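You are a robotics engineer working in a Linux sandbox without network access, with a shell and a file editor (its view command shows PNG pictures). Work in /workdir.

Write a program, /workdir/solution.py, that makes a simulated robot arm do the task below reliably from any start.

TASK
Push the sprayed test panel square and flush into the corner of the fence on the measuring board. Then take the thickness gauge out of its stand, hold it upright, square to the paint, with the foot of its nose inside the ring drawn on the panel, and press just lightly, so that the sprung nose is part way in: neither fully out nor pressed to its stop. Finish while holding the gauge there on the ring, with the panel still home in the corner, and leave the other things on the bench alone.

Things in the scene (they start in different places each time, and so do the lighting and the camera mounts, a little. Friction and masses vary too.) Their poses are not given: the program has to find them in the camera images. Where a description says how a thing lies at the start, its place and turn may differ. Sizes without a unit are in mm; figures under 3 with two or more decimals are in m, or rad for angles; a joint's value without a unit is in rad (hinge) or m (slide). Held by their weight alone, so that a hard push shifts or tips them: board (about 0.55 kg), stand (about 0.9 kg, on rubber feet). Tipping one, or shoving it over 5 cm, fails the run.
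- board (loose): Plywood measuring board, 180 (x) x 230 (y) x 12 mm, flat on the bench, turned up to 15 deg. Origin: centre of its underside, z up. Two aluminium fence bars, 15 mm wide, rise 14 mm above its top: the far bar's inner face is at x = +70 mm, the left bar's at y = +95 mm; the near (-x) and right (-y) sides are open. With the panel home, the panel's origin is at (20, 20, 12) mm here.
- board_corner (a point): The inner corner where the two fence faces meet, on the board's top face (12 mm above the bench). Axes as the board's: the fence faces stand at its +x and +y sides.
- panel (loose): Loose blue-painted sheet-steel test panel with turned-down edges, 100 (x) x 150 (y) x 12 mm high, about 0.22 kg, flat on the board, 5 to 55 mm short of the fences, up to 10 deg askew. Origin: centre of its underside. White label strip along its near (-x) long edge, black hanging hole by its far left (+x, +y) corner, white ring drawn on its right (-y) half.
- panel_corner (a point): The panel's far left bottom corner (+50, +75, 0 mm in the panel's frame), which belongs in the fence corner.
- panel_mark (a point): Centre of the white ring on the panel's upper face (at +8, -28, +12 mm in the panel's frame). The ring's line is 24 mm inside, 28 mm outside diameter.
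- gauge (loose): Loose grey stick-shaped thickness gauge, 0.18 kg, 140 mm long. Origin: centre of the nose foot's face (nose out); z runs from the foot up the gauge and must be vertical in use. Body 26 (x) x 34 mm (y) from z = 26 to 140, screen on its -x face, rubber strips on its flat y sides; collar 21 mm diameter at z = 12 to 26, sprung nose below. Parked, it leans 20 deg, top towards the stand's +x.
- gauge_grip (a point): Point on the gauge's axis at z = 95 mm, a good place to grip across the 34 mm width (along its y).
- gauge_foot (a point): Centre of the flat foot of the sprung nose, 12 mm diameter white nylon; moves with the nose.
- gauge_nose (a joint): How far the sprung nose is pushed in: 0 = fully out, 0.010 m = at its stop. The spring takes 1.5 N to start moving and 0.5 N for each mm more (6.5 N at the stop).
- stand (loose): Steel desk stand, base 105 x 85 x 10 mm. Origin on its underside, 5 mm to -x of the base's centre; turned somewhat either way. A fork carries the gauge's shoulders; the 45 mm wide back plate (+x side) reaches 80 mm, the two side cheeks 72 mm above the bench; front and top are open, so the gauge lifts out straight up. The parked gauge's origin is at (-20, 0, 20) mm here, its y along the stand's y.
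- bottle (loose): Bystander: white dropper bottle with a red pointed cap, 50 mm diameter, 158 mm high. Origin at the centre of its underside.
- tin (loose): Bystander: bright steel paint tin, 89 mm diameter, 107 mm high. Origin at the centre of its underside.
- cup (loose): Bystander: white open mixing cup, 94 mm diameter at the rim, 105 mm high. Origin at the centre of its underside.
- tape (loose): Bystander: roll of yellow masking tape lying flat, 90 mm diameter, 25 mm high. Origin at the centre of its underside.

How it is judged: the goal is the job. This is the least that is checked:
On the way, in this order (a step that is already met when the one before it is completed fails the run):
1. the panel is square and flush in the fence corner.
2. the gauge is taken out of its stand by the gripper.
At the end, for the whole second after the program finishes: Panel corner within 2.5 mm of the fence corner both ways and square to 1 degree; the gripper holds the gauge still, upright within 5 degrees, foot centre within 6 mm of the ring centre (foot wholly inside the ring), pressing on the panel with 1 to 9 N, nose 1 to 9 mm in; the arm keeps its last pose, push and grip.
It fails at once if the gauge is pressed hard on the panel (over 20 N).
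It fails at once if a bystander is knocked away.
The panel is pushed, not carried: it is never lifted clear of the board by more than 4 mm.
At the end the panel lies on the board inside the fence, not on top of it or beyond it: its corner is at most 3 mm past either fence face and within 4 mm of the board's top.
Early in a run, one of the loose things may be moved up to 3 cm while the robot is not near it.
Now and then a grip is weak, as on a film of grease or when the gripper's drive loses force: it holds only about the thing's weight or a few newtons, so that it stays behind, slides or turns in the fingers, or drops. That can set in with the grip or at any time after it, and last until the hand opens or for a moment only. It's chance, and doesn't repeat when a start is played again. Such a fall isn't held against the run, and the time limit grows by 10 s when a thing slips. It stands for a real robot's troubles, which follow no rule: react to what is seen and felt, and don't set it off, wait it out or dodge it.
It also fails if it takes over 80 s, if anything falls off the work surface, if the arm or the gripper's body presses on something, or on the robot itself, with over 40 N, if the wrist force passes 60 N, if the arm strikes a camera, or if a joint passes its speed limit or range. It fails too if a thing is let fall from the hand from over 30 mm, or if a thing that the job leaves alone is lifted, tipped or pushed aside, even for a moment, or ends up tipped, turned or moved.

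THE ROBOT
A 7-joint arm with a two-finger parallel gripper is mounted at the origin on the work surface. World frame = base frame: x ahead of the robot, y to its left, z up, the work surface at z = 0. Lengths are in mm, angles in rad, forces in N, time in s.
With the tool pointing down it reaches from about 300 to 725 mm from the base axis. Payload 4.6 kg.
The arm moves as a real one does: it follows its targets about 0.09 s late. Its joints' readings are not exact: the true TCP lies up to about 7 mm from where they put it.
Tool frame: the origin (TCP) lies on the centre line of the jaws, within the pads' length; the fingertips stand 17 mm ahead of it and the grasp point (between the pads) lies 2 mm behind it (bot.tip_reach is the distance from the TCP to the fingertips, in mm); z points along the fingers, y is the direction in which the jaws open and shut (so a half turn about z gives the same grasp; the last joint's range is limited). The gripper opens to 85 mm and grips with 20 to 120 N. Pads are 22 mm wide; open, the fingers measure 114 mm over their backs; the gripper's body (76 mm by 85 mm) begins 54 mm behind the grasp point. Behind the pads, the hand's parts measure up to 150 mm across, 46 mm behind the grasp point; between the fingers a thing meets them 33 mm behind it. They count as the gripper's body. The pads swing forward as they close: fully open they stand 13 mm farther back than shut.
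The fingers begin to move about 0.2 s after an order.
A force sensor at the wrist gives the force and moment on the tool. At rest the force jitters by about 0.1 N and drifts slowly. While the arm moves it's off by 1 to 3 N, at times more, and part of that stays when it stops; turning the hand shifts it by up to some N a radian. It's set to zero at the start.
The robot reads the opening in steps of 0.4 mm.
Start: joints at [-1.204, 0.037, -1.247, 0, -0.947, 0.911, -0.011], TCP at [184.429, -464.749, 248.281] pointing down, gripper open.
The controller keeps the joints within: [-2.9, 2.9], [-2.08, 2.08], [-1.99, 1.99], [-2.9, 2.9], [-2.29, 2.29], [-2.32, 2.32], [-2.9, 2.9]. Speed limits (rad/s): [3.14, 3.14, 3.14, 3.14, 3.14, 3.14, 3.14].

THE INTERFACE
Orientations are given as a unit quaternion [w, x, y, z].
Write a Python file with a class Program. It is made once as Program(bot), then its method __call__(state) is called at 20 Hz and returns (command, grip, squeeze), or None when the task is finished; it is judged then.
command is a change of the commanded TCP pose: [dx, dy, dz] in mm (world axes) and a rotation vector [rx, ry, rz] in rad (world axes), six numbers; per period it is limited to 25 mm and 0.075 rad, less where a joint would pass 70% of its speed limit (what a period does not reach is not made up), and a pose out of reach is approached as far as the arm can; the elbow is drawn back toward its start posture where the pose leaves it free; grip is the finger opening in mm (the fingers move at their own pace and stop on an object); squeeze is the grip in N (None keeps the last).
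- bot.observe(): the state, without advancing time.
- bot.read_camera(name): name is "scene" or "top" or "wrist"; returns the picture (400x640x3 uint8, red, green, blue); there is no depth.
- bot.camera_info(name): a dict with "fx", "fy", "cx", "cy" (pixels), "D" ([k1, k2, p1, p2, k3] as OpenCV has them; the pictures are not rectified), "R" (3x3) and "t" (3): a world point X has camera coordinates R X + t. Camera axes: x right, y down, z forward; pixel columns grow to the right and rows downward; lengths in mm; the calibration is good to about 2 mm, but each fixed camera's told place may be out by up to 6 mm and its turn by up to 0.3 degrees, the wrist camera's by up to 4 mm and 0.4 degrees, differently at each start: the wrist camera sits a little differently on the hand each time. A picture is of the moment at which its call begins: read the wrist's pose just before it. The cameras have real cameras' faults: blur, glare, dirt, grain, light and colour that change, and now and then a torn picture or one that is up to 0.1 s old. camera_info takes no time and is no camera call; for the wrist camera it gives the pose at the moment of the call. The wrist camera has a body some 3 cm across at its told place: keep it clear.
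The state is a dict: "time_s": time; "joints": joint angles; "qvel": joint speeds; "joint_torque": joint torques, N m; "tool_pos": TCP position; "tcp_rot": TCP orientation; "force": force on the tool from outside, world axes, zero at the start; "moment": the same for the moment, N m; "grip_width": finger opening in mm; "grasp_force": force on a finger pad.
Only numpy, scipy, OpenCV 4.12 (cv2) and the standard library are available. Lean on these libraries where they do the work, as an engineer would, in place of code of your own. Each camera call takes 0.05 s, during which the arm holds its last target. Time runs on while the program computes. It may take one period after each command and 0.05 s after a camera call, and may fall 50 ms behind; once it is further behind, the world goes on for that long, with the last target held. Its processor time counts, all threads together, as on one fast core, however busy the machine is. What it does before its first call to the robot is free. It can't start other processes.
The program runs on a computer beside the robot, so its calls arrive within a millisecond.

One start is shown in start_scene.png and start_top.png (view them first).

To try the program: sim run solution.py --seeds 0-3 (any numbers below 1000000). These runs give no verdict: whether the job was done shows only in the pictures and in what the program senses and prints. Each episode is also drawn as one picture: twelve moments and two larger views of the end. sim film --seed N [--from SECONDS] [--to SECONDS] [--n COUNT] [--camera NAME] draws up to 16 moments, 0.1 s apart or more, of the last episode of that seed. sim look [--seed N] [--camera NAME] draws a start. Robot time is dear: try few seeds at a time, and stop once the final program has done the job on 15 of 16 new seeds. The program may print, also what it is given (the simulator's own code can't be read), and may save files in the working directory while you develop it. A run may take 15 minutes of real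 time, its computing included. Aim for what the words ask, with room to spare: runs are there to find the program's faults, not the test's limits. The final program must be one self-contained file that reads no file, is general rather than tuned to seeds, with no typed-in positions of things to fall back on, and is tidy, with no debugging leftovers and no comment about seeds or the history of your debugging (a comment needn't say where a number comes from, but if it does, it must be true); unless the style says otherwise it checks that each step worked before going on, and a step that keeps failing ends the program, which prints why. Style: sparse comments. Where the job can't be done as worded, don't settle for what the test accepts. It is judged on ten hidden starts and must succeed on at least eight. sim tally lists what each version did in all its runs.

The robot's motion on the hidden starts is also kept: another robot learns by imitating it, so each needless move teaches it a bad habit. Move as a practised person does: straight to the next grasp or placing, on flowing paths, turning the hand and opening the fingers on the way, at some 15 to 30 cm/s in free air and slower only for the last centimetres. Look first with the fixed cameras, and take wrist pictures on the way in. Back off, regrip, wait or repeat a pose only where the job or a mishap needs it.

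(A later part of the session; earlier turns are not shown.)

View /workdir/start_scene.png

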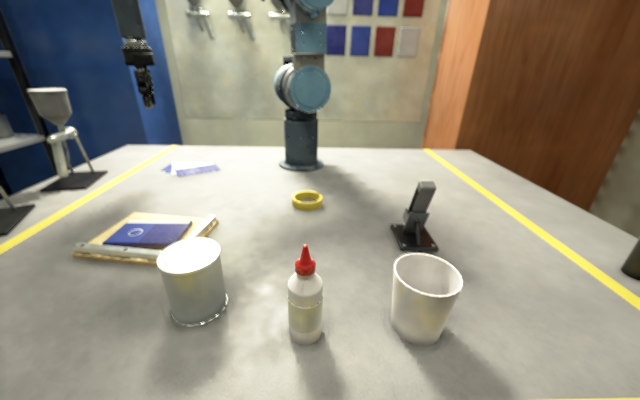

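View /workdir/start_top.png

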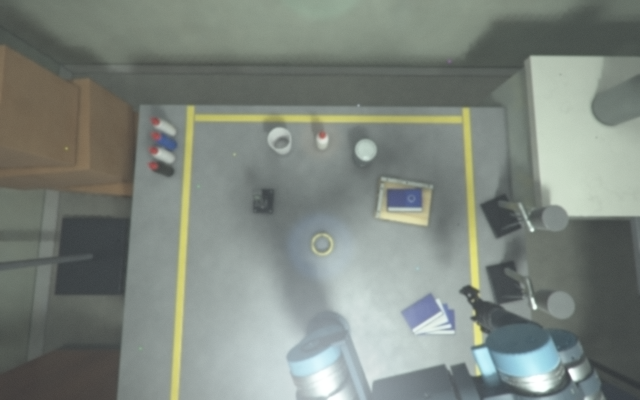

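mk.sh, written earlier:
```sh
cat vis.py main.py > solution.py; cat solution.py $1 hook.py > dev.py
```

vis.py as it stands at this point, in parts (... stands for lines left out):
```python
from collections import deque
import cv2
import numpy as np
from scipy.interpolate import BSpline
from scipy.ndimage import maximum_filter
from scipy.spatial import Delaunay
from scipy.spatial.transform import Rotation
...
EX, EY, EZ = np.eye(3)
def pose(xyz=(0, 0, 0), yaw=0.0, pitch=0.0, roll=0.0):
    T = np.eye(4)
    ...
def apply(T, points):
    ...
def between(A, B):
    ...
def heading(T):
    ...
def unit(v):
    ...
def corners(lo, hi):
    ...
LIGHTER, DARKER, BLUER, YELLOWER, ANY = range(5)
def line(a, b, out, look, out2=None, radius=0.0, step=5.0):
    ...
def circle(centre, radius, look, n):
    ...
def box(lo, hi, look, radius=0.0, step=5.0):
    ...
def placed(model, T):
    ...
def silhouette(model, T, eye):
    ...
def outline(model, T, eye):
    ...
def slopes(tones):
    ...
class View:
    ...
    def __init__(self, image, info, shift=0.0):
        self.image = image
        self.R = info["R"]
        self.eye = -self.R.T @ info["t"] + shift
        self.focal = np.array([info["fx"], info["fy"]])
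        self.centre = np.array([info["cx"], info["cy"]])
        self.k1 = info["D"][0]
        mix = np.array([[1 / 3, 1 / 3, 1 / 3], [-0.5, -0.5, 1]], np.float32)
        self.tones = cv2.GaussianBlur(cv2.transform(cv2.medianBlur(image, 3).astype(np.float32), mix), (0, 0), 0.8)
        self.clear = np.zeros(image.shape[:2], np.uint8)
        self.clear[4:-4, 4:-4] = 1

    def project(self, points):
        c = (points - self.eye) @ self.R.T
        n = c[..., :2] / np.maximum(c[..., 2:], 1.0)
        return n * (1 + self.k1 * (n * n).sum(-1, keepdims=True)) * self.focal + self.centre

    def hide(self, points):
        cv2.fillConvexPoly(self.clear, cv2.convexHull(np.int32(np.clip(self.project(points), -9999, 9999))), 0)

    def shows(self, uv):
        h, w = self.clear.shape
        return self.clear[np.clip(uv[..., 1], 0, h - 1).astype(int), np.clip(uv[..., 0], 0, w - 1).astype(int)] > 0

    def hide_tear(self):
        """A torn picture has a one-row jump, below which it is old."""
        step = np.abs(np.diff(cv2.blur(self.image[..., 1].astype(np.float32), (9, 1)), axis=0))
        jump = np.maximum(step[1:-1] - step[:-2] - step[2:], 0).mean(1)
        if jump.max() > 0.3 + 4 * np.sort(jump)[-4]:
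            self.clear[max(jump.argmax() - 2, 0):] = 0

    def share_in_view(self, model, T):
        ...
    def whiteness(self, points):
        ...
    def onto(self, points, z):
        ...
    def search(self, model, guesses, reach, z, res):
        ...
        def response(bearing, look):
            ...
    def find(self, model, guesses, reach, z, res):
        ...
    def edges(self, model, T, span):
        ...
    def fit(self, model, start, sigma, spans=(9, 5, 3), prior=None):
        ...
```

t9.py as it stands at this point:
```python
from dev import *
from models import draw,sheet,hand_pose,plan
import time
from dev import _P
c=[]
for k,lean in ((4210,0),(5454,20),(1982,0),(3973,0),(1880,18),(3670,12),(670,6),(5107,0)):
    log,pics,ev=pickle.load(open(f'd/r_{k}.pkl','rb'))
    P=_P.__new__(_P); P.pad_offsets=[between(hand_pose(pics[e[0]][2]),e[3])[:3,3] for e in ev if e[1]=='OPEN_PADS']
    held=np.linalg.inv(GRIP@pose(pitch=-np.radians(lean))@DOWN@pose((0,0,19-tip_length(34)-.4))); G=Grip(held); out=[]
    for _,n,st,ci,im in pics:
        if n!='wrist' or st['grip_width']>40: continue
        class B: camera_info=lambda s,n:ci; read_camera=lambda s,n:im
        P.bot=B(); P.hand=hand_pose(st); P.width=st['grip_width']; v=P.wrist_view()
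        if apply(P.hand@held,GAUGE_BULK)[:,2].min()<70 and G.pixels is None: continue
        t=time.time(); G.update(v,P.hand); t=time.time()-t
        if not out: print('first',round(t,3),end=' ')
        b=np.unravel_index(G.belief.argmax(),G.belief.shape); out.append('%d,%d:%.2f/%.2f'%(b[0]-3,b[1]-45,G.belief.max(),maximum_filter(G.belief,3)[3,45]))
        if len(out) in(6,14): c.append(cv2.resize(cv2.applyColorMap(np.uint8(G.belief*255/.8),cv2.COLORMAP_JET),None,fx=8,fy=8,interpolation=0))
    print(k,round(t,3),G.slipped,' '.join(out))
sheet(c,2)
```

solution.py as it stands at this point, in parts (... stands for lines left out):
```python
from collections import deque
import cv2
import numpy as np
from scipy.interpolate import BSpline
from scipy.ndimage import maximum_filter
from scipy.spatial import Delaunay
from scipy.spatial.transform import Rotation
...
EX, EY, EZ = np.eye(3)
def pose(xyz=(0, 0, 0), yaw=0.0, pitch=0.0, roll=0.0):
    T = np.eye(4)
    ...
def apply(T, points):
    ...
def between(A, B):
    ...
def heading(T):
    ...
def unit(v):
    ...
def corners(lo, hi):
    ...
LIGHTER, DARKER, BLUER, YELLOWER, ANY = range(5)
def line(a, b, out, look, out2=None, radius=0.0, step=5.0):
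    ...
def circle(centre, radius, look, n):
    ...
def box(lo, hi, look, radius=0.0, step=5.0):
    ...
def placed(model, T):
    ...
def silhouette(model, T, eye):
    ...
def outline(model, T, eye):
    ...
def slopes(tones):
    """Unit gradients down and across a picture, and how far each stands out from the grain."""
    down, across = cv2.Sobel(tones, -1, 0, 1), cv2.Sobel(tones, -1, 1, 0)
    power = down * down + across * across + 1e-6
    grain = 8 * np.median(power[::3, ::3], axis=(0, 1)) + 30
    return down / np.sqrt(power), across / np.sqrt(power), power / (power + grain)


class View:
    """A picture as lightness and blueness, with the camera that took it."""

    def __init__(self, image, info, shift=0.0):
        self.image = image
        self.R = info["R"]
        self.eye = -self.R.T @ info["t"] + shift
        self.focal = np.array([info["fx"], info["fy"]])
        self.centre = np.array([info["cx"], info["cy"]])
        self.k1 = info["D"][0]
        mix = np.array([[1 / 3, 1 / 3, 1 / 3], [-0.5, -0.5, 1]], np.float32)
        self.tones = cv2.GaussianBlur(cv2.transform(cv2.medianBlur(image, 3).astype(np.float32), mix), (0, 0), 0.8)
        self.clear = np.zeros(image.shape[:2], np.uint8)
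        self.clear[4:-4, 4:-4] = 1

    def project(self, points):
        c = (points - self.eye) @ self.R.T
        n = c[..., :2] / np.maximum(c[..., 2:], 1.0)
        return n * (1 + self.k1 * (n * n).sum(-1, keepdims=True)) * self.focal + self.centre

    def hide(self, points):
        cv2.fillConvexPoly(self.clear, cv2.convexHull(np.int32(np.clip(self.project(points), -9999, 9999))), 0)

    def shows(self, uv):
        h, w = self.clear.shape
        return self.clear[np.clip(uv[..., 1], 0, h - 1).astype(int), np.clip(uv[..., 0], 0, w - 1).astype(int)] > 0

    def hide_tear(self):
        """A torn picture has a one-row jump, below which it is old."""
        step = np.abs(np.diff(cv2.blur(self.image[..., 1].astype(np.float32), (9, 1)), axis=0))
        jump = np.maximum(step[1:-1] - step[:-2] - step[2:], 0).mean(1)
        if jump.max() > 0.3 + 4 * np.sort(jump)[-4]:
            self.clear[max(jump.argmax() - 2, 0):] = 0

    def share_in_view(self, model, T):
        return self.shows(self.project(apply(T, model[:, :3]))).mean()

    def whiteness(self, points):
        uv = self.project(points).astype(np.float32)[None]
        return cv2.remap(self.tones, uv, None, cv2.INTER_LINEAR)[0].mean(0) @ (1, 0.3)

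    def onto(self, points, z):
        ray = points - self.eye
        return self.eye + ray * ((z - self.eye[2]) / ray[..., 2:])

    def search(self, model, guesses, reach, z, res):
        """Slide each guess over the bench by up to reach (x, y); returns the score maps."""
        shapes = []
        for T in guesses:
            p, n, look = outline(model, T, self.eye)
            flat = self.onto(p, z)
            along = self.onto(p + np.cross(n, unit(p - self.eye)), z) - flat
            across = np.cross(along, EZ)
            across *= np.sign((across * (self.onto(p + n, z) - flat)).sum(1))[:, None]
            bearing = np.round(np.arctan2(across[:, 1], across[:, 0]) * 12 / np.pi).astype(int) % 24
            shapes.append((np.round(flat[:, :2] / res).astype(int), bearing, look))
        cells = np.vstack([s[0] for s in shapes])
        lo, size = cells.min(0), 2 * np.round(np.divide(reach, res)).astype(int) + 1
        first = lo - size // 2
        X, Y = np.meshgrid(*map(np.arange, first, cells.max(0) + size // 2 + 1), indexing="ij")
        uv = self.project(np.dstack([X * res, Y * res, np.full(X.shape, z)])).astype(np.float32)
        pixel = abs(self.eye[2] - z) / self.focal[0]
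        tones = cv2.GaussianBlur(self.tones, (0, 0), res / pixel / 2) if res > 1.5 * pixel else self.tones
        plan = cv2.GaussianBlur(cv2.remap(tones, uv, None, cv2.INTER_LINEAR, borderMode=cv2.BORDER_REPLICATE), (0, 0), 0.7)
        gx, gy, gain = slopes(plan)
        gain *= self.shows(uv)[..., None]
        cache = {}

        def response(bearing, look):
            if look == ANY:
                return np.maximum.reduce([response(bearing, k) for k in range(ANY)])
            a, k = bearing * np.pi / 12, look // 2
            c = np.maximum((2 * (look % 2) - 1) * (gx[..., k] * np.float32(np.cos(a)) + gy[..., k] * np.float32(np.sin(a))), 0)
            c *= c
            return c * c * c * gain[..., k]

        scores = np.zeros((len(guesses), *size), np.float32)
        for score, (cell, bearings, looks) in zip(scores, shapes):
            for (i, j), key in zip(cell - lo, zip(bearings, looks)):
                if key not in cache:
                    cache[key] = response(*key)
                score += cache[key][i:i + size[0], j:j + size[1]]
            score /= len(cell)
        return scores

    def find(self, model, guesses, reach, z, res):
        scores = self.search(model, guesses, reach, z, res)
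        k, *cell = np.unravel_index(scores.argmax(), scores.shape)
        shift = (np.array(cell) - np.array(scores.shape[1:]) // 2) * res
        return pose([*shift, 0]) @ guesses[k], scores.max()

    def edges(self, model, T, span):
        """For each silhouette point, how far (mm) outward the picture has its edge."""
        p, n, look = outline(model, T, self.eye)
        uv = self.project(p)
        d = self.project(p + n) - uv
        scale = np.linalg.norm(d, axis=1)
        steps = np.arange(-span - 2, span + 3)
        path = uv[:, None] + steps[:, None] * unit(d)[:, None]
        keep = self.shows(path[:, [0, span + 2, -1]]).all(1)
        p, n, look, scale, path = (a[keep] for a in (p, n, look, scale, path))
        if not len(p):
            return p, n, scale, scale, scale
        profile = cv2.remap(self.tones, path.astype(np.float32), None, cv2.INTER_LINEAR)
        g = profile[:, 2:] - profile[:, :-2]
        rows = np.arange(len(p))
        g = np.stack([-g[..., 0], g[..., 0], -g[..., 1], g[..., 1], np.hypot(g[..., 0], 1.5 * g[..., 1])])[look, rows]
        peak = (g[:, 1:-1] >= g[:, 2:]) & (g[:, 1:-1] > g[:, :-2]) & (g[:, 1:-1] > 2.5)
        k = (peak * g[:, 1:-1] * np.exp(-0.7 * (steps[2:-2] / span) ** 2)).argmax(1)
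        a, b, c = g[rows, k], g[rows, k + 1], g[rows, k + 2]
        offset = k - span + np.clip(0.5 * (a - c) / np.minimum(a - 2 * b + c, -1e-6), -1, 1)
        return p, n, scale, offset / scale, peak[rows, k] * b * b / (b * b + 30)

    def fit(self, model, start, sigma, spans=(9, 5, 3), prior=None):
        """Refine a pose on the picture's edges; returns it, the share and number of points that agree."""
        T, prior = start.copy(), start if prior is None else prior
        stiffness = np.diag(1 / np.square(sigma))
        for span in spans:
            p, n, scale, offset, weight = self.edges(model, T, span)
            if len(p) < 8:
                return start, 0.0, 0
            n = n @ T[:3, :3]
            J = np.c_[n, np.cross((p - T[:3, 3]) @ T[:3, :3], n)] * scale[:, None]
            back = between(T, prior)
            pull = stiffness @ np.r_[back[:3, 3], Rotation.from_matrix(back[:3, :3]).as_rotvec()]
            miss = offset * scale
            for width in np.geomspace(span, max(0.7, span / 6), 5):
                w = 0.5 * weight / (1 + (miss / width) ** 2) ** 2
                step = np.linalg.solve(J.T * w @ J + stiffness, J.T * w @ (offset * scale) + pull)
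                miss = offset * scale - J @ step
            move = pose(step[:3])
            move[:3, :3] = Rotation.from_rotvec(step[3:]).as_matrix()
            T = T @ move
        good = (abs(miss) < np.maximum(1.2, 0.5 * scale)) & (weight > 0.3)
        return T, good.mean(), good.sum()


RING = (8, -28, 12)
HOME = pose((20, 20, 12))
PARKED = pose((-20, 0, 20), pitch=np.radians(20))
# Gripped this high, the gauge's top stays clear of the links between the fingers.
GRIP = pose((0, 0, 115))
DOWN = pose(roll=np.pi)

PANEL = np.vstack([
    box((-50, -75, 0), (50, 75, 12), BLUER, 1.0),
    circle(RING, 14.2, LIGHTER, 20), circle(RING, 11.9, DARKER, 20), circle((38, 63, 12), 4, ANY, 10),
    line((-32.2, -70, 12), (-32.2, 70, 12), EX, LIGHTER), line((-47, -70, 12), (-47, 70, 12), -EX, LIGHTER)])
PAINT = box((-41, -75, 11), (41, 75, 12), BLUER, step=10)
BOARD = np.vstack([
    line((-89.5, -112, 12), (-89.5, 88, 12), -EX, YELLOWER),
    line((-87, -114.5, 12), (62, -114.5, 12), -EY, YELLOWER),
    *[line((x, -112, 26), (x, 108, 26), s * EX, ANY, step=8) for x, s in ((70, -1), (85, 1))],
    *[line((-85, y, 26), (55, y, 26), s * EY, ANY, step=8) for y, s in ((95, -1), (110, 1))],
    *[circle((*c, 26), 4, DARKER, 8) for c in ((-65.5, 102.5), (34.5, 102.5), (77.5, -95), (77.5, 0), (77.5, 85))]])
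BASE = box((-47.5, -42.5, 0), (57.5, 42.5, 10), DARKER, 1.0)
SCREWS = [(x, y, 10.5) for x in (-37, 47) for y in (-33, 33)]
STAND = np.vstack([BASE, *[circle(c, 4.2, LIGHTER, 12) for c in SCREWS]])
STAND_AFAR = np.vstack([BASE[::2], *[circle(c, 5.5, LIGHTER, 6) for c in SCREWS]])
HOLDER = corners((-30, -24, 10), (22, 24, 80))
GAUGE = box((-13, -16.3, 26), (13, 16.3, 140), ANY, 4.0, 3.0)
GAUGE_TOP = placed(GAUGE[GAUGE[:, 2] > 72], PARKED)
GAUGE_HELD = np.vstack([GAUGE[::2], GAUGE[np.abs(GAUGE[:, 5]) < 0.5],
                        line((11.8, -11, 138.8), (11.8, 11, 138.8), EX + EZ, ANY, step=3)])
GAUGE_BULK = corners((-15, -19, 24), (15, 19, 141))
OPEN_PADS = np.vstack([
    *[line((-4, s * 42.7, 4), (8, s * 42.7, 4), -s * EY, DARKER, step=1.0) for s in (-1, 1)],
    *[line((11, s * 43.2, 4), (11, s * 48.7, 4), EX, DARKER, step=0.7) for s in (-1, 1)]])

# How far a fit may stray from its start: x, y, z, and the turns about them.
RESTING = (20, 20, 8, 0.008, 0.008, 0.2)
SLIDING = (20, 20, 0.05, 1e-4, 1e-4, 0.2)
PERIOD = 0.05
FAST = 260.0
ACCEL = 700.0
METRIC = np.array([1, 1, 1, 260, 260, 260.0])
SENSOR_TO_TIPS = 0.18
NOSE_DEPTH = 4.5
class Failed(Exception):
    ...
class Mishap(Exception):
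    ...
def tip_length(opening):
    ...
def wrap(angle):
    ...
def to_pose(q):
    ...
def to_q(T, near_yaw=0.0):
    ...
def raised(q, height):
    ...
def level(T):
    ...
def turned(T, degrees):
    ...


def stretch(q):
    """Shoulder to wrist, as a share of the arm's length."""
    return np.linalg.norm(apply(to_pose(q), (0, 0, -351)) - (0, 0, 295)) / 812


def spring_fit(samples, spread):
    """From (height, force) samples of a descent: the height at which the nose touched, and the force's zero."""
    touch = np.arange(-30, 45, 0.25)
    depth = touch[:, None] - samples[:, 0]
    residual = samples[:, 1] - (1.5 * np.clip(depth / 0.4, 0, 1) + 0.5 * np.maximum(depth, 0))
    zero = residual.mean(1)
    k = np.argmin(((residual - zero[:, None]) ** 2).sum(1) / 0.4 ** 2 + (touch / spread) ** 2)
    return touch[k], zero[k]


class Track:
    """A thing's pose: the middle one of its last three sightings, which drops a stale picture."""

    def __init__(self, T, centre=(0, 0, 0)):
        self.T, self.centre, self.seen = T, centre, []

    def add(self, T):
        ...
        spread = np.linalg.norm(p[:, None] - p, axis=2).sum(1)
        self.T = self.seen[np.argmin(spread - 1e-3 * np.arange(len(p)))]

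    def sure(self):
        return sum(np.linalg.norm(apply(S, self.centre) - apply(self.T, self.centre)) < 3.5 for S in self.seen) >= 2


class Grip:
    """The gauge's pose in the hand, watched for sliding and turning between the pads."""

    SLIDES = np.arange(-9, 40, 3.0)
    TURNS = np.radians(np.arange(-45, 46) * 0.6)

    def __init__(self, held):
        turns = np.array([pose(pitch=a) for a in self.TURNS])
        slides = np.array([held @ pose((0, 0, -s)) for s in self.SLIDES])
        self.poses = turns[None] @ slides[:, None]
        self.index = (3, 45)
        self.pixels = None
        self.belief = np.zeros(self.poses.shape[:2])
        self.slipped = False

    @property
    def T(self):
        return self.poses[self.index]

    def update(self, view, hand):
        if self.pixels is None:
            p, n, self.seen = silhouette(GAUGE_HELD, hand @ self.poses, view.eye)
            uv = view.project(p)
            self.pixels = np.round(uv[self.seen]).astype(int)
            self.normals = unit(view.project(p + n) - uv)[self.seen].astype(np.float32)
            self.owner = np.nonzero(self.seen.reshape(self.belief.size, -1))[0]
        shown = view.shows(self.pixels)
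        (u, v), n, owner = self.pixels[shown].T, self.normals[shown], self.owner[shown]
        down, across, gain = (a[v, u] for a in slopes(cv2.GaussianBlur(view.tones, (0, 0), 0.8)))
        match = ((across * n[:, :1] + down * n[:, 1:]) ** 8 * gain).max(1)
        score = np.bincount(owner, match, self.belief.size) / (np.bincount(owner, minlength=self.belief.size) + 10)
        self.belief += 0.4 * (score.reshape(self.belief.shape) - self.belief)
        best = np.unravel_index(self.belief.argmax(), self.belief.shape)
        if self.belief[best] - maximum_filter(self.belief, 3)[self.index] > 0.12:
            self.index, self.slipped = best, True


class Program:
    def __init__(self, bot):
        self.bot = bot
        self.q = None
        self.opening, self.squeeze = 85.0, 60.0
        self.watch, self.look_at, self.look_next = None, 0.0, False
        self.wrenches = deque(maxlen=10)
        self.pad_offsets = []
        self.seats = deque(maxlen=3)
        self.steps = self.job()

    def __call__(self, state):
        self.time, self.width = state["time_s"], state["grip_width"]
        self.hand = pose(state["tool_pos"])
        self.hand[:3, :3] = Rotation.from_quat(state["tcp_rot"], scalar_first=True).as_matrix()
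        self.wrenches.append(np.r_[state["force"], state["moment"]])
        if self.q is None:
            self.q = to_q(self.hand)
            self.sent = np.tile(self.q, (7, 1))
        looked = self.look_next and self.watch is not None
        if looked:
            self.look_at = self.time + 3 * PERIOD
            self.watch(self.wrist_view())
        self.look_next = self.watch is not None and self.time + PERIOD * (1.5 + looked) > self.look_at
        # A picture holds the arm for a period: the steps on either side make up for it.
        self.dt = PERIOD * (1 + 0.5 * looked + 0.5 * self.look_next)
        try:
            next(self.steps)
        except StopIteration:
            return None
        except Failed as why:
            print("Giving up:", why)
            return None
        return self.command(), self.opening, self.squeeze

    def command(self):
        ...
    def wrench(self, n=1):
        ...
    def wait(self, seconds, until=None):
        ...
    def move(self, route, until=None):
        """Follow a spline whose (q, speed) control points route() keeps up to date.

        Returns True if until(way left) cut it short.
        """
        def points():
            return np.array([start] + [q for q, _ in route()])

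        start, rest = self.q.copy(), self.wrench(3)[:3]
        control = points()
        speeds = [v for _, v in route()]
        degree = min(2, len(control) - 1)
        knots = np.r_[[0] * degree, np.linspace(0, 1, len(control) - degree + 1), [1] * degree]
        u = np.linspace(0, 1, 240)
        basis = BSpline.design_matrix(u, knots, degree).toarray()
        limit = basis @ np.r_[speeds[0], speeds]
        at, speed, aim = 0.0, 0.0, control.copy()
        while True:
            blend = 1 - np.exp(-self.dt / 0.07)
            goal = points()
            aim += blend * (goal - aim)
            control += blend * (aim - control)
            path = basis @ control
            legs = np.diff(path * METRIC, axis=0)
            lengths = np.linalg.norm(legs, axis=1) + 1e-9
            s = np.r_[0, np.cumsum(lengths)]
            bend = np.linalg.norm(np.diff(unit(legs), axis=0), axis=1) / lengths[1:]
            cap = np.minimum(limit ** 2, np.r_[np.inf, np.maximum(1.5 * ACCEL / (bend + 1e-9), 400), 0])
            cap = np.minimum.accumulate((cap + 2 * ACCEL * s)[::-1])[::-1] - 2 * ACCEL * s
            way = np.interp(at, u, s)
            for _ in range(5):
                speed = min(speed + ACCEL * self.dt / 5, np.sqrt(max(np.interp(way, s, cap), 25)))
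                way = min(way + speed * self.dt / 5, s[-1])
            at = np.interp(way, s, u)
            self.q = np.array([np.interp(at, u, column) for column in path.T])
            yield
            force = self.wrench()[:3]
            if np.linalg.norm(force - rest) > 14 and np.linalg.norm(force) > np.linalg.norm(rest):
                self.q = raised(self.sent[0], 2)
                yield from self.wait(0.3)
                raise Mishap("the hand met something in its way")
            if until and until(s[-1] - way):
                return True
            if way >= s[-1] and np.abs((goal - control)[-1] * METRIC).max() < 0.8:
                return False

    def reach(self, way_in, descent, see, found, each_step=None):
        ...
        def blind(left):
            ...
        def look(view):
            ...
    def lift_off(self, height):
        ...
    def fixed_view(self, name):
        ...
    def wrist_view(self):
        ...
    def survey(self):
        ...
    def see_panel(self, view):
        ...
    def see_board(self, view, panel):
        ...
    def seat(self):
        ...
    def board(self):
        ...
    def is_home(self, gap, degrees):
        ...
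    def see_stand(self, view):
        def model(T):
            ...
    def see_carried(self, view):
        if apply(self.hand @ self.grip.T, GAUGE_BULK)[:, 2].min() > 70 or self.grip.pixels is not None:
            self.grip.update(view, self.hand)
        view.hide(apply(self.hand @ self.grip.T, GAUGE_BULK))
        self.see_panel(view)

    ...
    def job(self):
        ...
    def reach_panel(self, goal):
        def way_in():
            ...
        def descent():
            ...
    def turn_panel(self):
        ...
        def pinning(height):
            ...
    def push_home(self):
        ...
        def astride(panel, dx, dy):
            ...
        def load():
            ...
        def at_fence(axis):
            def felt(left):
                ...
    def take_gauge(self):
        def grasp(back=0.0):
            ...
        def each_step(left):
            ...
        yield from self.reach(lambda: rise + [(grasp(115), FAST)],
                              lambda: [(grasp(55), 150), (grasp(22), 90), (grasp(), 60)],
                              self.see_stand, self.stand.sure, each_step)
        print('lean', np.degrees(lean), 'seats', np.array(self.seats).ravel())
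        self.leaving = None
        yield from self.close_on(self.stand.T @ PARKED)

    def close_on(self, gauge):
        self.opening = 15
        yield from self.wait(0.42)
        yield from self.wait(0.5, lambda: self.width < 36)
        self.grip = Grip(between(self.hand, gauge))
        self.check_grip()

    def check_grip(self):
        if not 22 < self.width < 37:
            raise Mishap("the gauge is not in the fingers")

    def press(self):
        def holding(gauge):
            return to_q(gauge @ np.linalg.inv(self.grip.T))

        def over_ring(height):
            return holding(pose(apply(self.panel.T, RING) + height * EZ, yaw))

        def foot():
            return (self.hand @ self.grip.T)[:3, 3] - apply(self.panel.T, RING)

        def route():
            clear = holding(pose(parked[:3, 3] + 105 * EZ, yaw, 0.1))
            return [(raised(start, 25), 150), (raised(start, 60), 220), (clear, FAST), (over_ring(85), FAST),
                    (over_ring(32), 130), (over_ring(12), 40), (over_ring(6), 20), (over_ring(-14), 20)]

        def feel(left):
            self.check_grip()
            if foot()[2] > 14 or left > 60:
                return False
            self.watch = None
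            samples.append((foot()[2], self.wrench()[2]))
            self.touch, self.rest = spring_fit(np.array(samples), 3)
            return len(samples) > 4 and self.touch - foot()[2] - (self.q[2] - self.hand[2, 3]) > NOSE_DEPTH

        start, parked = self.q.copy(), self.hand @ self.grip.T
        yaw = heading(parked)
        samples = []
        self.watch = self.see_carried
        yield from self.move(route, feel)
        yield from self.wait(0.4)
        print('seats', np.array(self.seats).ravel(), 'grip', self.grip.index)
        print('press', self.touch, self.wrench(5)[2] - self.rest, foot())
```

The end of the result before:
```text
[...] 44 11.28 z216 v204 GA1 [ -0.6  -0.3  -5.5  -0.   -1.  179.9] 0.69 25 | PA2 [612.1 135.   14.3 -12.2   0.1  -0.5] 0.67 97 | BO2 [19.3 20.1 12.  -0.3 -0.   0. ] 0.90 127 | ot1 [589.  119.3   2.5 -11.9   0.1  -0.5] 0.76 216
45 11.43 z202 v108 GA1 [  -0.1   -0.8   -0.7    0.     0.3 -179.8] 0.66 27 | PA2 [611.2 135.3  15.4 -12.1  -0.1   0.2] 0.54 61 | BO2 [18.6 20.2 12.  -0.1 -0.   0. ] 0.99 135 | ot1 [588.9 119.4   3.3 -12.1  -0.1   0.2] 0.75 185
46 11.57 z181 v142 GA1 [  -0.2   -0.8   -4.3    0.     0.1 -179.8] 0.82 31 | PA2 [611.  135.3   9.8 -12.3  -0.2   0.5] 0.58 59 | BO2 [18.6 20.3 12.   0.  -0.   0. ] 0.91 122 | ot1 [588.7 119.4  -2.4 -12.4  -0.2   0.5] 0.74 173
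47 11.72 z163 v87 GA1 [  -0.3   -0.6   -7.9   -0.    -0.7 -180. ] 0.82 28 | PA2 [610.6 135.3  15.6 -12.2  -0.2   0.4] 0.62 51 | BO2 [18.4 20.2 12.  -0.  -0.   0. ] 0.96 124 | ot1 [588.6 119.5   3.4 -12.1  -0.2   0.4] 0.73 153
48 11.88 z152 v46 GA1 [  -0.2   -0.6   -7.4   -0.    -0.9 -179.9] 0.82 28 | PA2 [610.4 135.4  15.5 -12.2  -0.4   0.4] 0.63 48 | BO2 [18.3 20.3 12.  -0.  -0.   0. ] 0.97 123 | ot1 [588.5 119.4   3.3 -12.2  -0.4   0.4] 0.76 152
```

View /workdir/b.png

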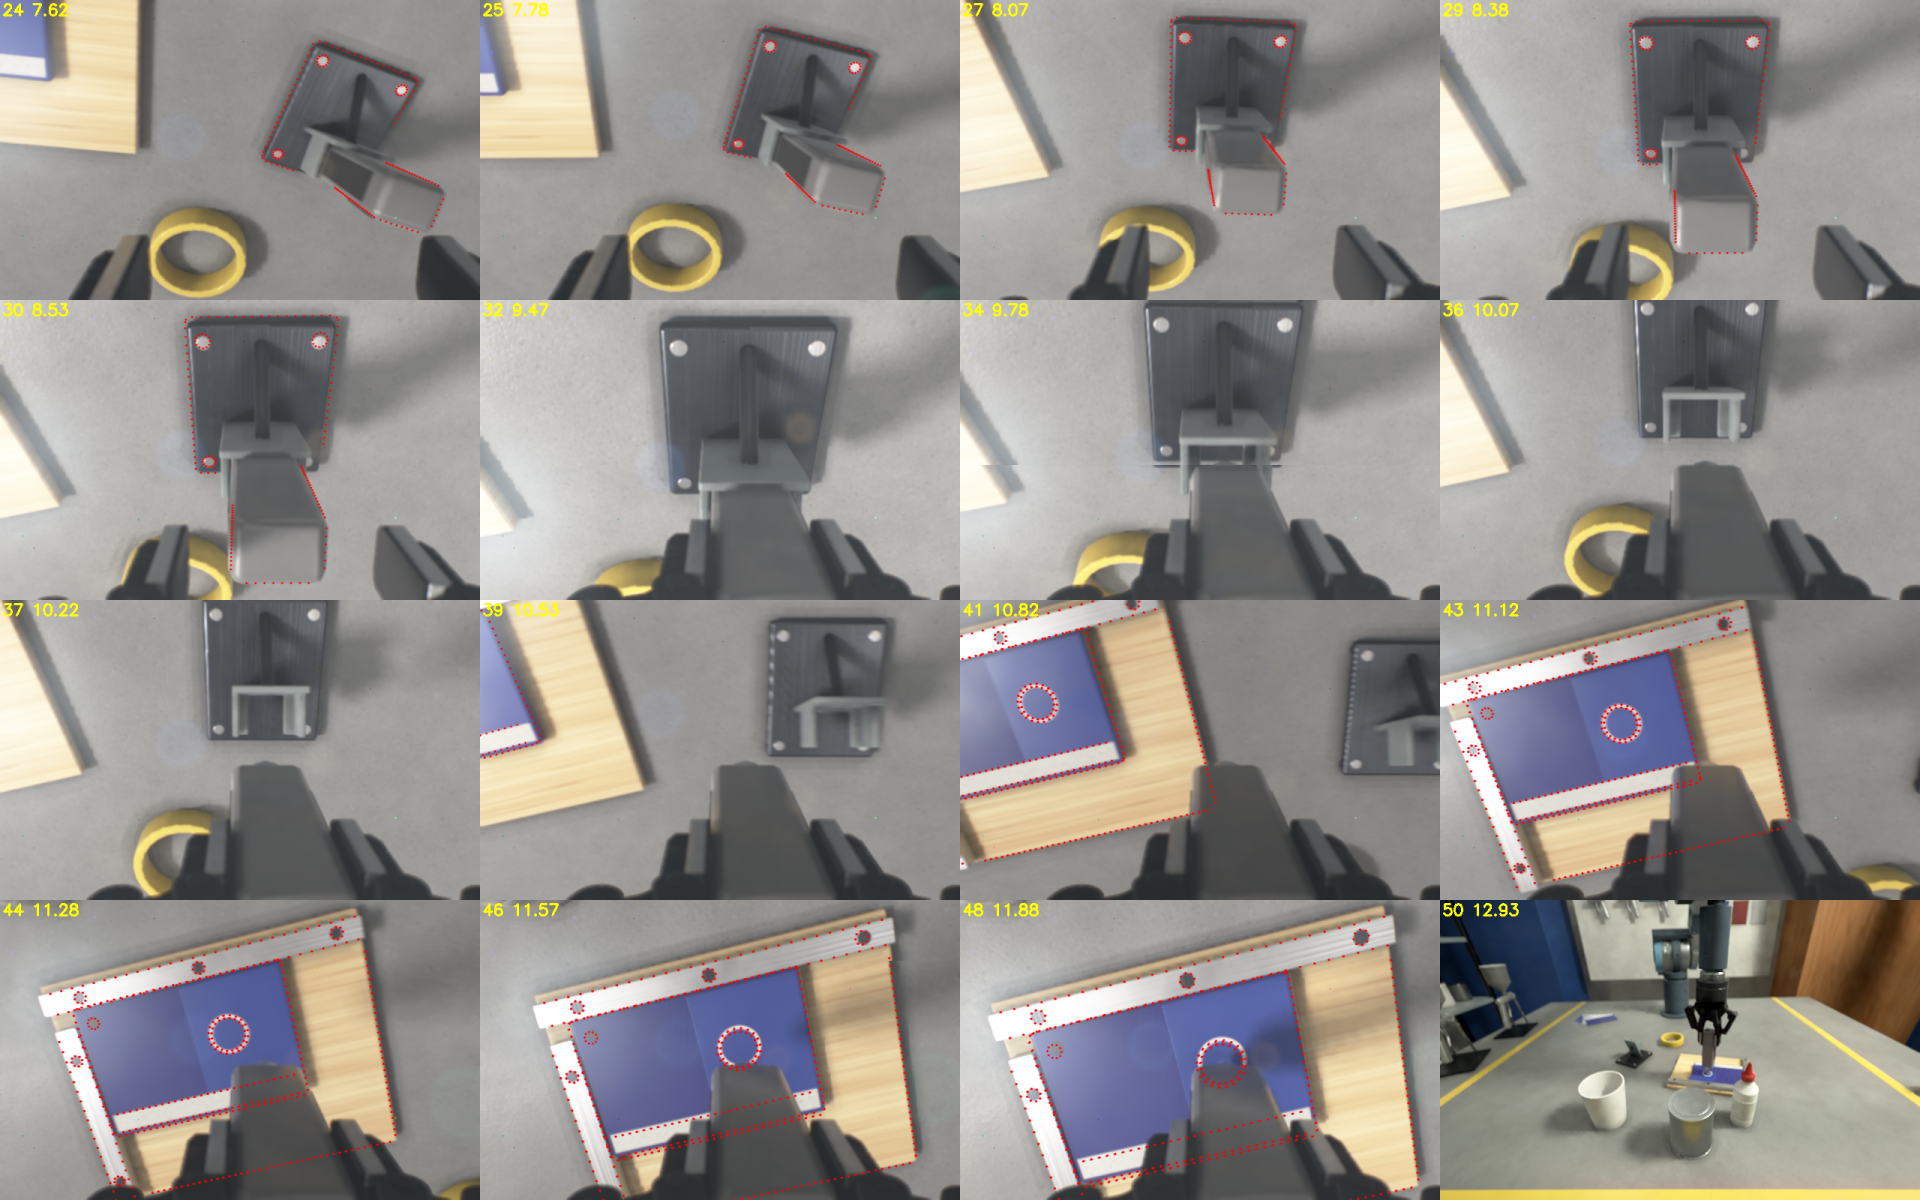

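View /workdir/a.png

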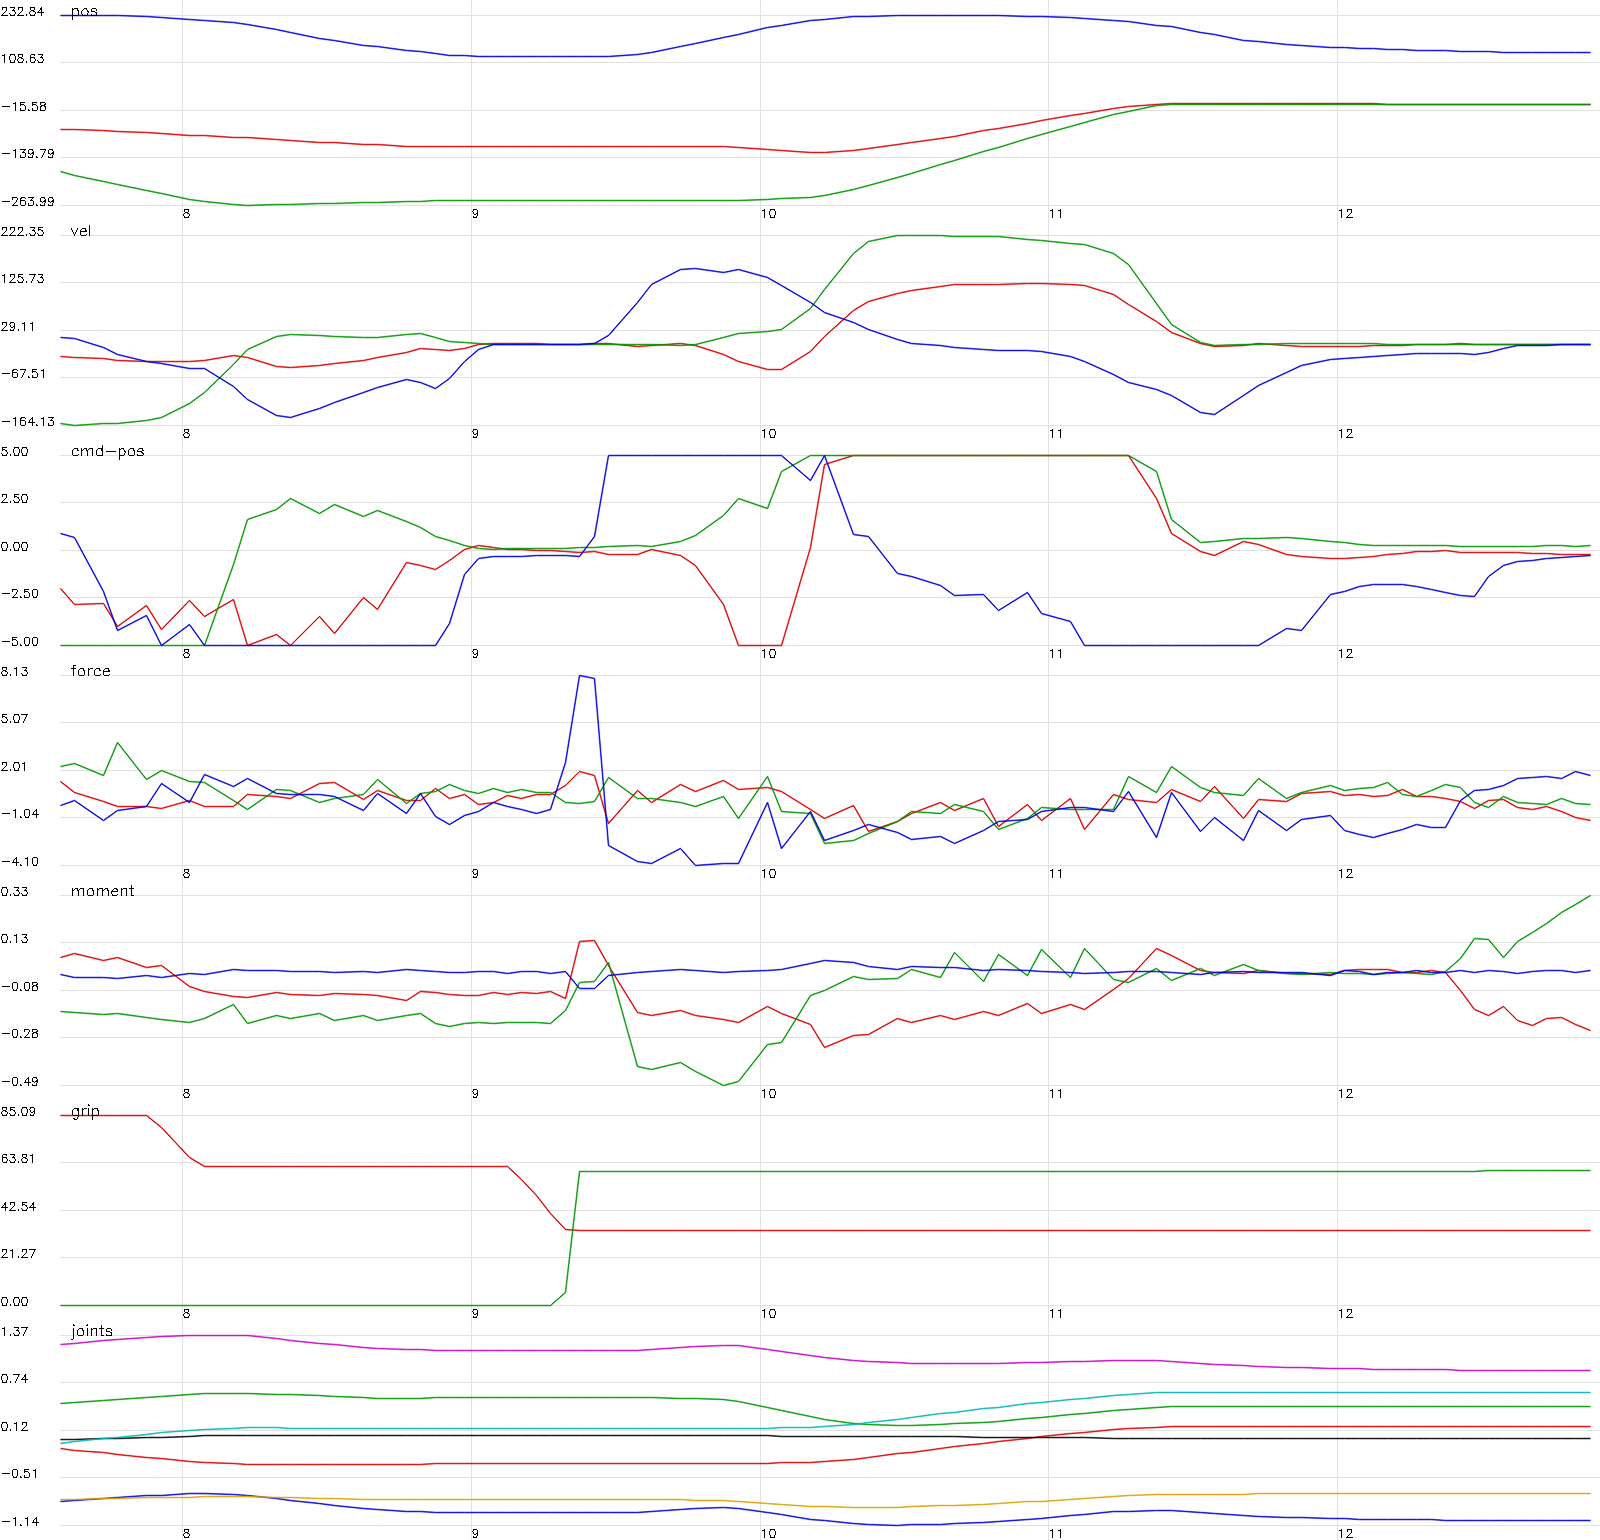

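```bash
cd /workdir; python3 - <<'E'
s=open('vis.py').read()
s=s.replace('''            self.clear[max(jump.argmax() - 2, 0):] = 0
''','''            self.fresh_rows = jump.argmax() - 2
''')
s=s.replace('''        self.clear[4:-4, 4:-4] = 1
''','''        self.clear[4:-4, 4:-4] = 1
        self.fresh_rows = len(image)
''')
s=s.replace('''    def shows(self, uv):
        h, w = self.clear.shape
        return self.clear[np.clip(uv[..., 1], 0, h - 1).astype(int), np.clip(uv[..., 0], 0, w - 1).astype(int)] > 0
''','''    def unhidden(self, uv):
        h, w = self.clear.shape
        return self.clear[np.clip(uv[..., 1], 0, h - 1).astype(int), np.clip(uv[..., 0], 0, w - 1).astype(int)] > 0

    def shows(self, uv):
        return self.unhidden(uv) & (uv[..., 1] < self.fresh_rows)
''')
open('vis.py','w').write(s)
s=open('main.py').read()
s=s.replace("line((-4, s * 42.7, 4), (8, s * 42.7, 4)","line((-6.5, s * 42.7, 4.6), (5.5, s * 42.7, 4.6)").replace("line((11, s * 43.2, 4), (11, s * 48.7, 4)","line((8.3, s * 43.2, 4.6), (8.3, s * 48.7, 4.6)")
s=s.replace('''GAUGE_HELD = np.vstack([GAUGE[::2], GAUGE[np.abs(GAUGE[:, 5]) < 0.5],
                        line((11.8, -11, 138.8), (11.8, 11, 138.8), EX + EZ, ANY, step=3)])
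''','''GAUGE_HELD = np.vstack([
    GAUGE[np.abs(GAUGE[:, 5]) > 0.5][::2], box((-12.5, -16.3, 27), (12.5, 16.3, 140), ANY, 4.0, 2.0)[:88],
    line((11.3, -11, 138.8), (11.3, 11, 138.8), EX + EZ, ANY, step=3)])
''')
a=s.index('def spring_fit');b=s.index('class Track')
s=s[:a]+'''def spring_fit(samples):
    """From (height, force, noise) samples of a descent: the height at which the nose touched, and the force's zero."""
    height, force, noise = np.transpose(samples)
    touch = np.arange(-25, 50, 0.25)
    depth = touch[:, None] - height
    residual = force - (1.5 * np.clip(depth / 0.4, 0, 1) + 0.5 * np.maximum(depth, 0))
    zero = np.average(residual, axis=1, weights=noise ** -2)
    k = np.argmin((((residual - zero[:, None]) / noise) ** 2).sum(1) + np.minimum((touch / 3) ** 2, 12))
    return touch[k], zero[k]


'''+s[b:]
a=s.index('class Grip');b=s.index('class Program')
s=s[:a]+'''class Grip:
    """The gauge's pose in the hand, scored over the ways it can slide out and swing down between the pads."""

    SLIDES = np.arange(-6, 40, 3.0)
    TURNS = np.radians(np.arange(-10, 41) * 0.6)

    def __init__(self, gauge, hand, view):
        held = between(hand, gauge)
        droop = np.sign(np.cross(gauge[:3, 2], EZ) @ hand[:3, 1])
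        turns = np.array([pose(pitch=droop * a) for a in self.TURNS])
        self.poses = turns[None] @ np.array([held @ pose((0, 0, -s)) for s in self.SLIDES])[:, None]
        self.anchor = self.index = (2, 10)
        self.belief = np.zeros(self.poses.shape[:2])
        self.looks, self.doubtful = 0, False
        p, n, seen = silhouette(GAUGE_HELD, hand @ self.poses, view.eye)
        uv = view.project(p[seen])
        self.pixels = np.round(uv).astype(int)
        self.normals = unit(view.project(p[seen] + n[seen]) - uv).astype(np.float32)
        self.owner = np.nonzero(seen.reshape(self.belief.size, -1))[0]

    @property
    def T(self):
        return self.poses[self.index]

    def update(self, view):
        shown = view.unhidden(self.pixels)
        (u, v), n, owner = self.pixels[shown].T, self.normals[shown], self.owner[shown]
        left = u.min() - 3
        tones = cv2.GaussianBlur(view.tones[:, left:u.max() + 4], (0, 0), 0.8)
        down, across, gain = (a[v, u - left] for a in slopes(tones))
        match = (np.square(np.square(np.square(across * n[:, :1] + down * n[:, 1:]))) * gain).max(1)
        score = np.bincount(owner, match, self.belief.size) / (np.bincount(owner, minlength=self.belief.size) + 15)
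        self.belief += 0.3 * (score.reshape(self.belief.shape) - self.belief)
        self.looks += 1
        if self.looks < 4:
            return
        best = np.unravel_index(self.belief.argmax(), self.belief.shape)
        self.settle(self.anchor[0])
        if self.belief[best] > 0.08 + 1.3 * self.belief[self.index]:
            self.anchor = self.index = best
        self.doubtful = self.anchor != (2, 10) or self.SLIDES[best[0]] > 12 or abs(self.index[1] - 10) > 3

    def settle(self, slide, width=12):
        """Take the best turn for a given slide, leaning to the anchor's."""
        away = (np.arange(len(self.TURNS)) - self.anchor[1]) / width
        self.index = (slide, np.argmax(self.belief[slide] * np.exp(-away ** 2)))

    def slid(self, more):
        """Take in a slide that was felt rather than seen."""
        self.settle(np.abs(self.SLIDES - self.SLIDES[self.index[0]] - more).argmin(), 25)
        self.anchor = self.index


'''+s[b:]
s=s.replace('''        speeds = [v for _, v in route()]
''','').replace('''        limit = basis @ np.r_[speeds[0], speeds]
''','').replace('''        def points():
            return np.array([start] + [q for q, _ in route()])
''','''        def points():
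            qs, speeds = zip(*route())
            return np.array([start, *qs]), np.array([speeds[0], *speeds])
''').replace("        control = points()\n","        control = points()[0]\n").replace("            goal = points()\n","            goal, speeds = points()\n").replace("np.minimum(limit ** 2,","np.minimum((basis @ speeds) ** 2,")
s=s.replace('''                speed = min(speed + ACCEL * self.dt / 5, np.sqrt(max(np.interp(way, s, cap), 25)))
''','''                speed = min(speed + ACCEL * self.dt / 5, np.sqrt(max(np.interp(way, s, cap), 25)))
''')
s=s.replace('''        if apply(self.hand @ self.grip.T, GAUGE_BULK)[:, 2].min() > 70 or self.grip.pixels is not None:
            self.grip.update(view, self.hand)
''','''        if self.grip.looks or apply(self.hand @ self.grip.T, GAUGE_BULK)[:, 2].min() > 70:
            self.grip.update(view)
''')
s=s.replace('''        self.time, self.width = state["time_s"], state["grip_width"]
''','''        self.time, self.width = state["time_s"], state["grip_width"]
''')
a=s.index('    def close_on(');s=s[:a]+'''    def close_on(self, gauge):
        self.opening = 15
        yield from self.wait(0.15)
        self.grip = Grip(gauge, self.hand, self.wrist_view())
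        yield from self.wait(0.6, lambda: self.width < 35)
        yield from self.wait(0.05)
        self.check_grip()

    def check_grip(self):
        if not 22 < self.width < 37:
            raise Mishap("the gauge is not in the fingers")

    def press(self):
        def holding(gauge):
            return to_q(gauge @ np.linalg.inv(self.grip.T))

        def over_ring(height):
            return holding(pose(apply(self.panel.T, RING) + height * EZ, yaw))

        def foot():
            return (self.hand @ self.grip.T)[:3, 3] - apply(self.panel.T, RING)

        def carry():
            clear = holding(pose(parked[:3, 3] + 105 * EZ, yaw, 0.1))
            slow = 35 if self.grip.doubtful else np.inf
            return [(raised(start, 25), 150), (raised(start, 60), 220), (clear, FAST), (over_ring(90), FAST),
                    (over_ring(50), min(180, slow)), (over_ring(28), min(100, slow)), *last_bit()]

        def last_bit():
            return [(over_ring(12), 35), (over_ring(6), 20), (over_ring(-16), 20)]

        def pressed(left):
            self.check_grip()
            height, lead = foot()[2], self.hand[2, 3] - self.q[2]
            if left > 85:
                return False
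            if height < 14:
                self.watch = None
            samples.append((self.hand[2, 3], self.wrench()[2], 0.25 + 0.08 * abs(lead)))
            level_of_touch = self.hand[2, 3] - height
            self.touch, self.zero = spring_fit(np.array(samples) - (level_of_touch, 0, 0))
            return len(samples) > 3 and self.touch - height + lead > NOSE_DEPTH - 0.3

        start, parked = self.q.copy(), self.hand @ self.grip.T
        yaw = heading(parked)
        samples = []
        self.watch = self.see_carried
        yield from self.move(carry, pressed)
        self.watch = self.see_carried
        yield from self.wait(0.4)
        print('seats', np.array(self.seats).ravel(), 'grip', self.grip.index, self.grip.anchor, self.grip.doubtful)
        print('press', self.touch, self.wrench(3)[2] - self.zero, foot())
'''
s=s.replace("box((-12.5, -16.3, 27), (12.5, 16.3, 140), ANY, 4.0, 2.0)[:88]","GAUGE_ENDS").replace("GAUGE_HELD =","GAUGE_ENDS = box((-12.3, -16.3, 27), (12.3, 16.3, 140), ANY, 4.0, 2.0)\nGAUGE_HELD =").replace("[::2], GAUGE_ENDS,","[::2], GAUGE_ENDS[np.abs(GAUGE_ENDS[:, 5]) < 0.5],")
open('main.py','w').write(s)
t=open('t9.py').read()
t=t.replace("; G=Grip(held); out=[]","; G=None; out=[]").replace("P.pad_offsets=[between(hand_pose(pics[e[0]][2]),e[3])[:3,3] for","P.pad_offsets=[between(hand_pose(pics[e[0]][2]),e[3])[:3,3] for")
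t=t.replace("        if apply(P.hand@held,GAUGE_BULK)[:,2].min()<70 and G.pixels is None: continue\n","        if G is None: t=time.time(); G=Grip(P.hand@held,P.hand,v); print('init',round(time.time()-t,3),end=' ')\n        if apply(P.hand@held,GAUGE_BULK)[:,2].min()<70 and not G.looks: continue\n")
t=t.replace("G.update(v,P.hand)","G.update(v)").replace("'%d,%d:%.2f/%.2f'%(b[0]-3,b[1]-45,G.belief.max(),maximum_filter(G.belief,3)[3,45])","'%d,%d>%d%s:%.2f'%(b[0]-2,b[1]-10,G.index[1]-10,'!'*G.doubtful,G.belief.max()/G.belief[G.index])").replace("G.slipped","G.anchor")
open('t9.py','w').write(t)
E
sh mk.sh; python3 t9.py
```

```text
init 0.044 first 0.008 
Traceback (most recent call last):
  File "/workdir/t9.py", line 18, in <module>
    b=np.unravel_index(G.belief.argmax(),G.belief.shape); out.append('%d,%d>%d%s:%.2f'%(b[0]-2,b[1]-10,G.index[1]-10,'!'*G.doubtful,G.belief.max()/G.belief[G.index]))
                                                                                                                     ~~~^~~~~~~~~~~
TypeError: can't multiply sequence by non-int of type 'numpy.bool'
```

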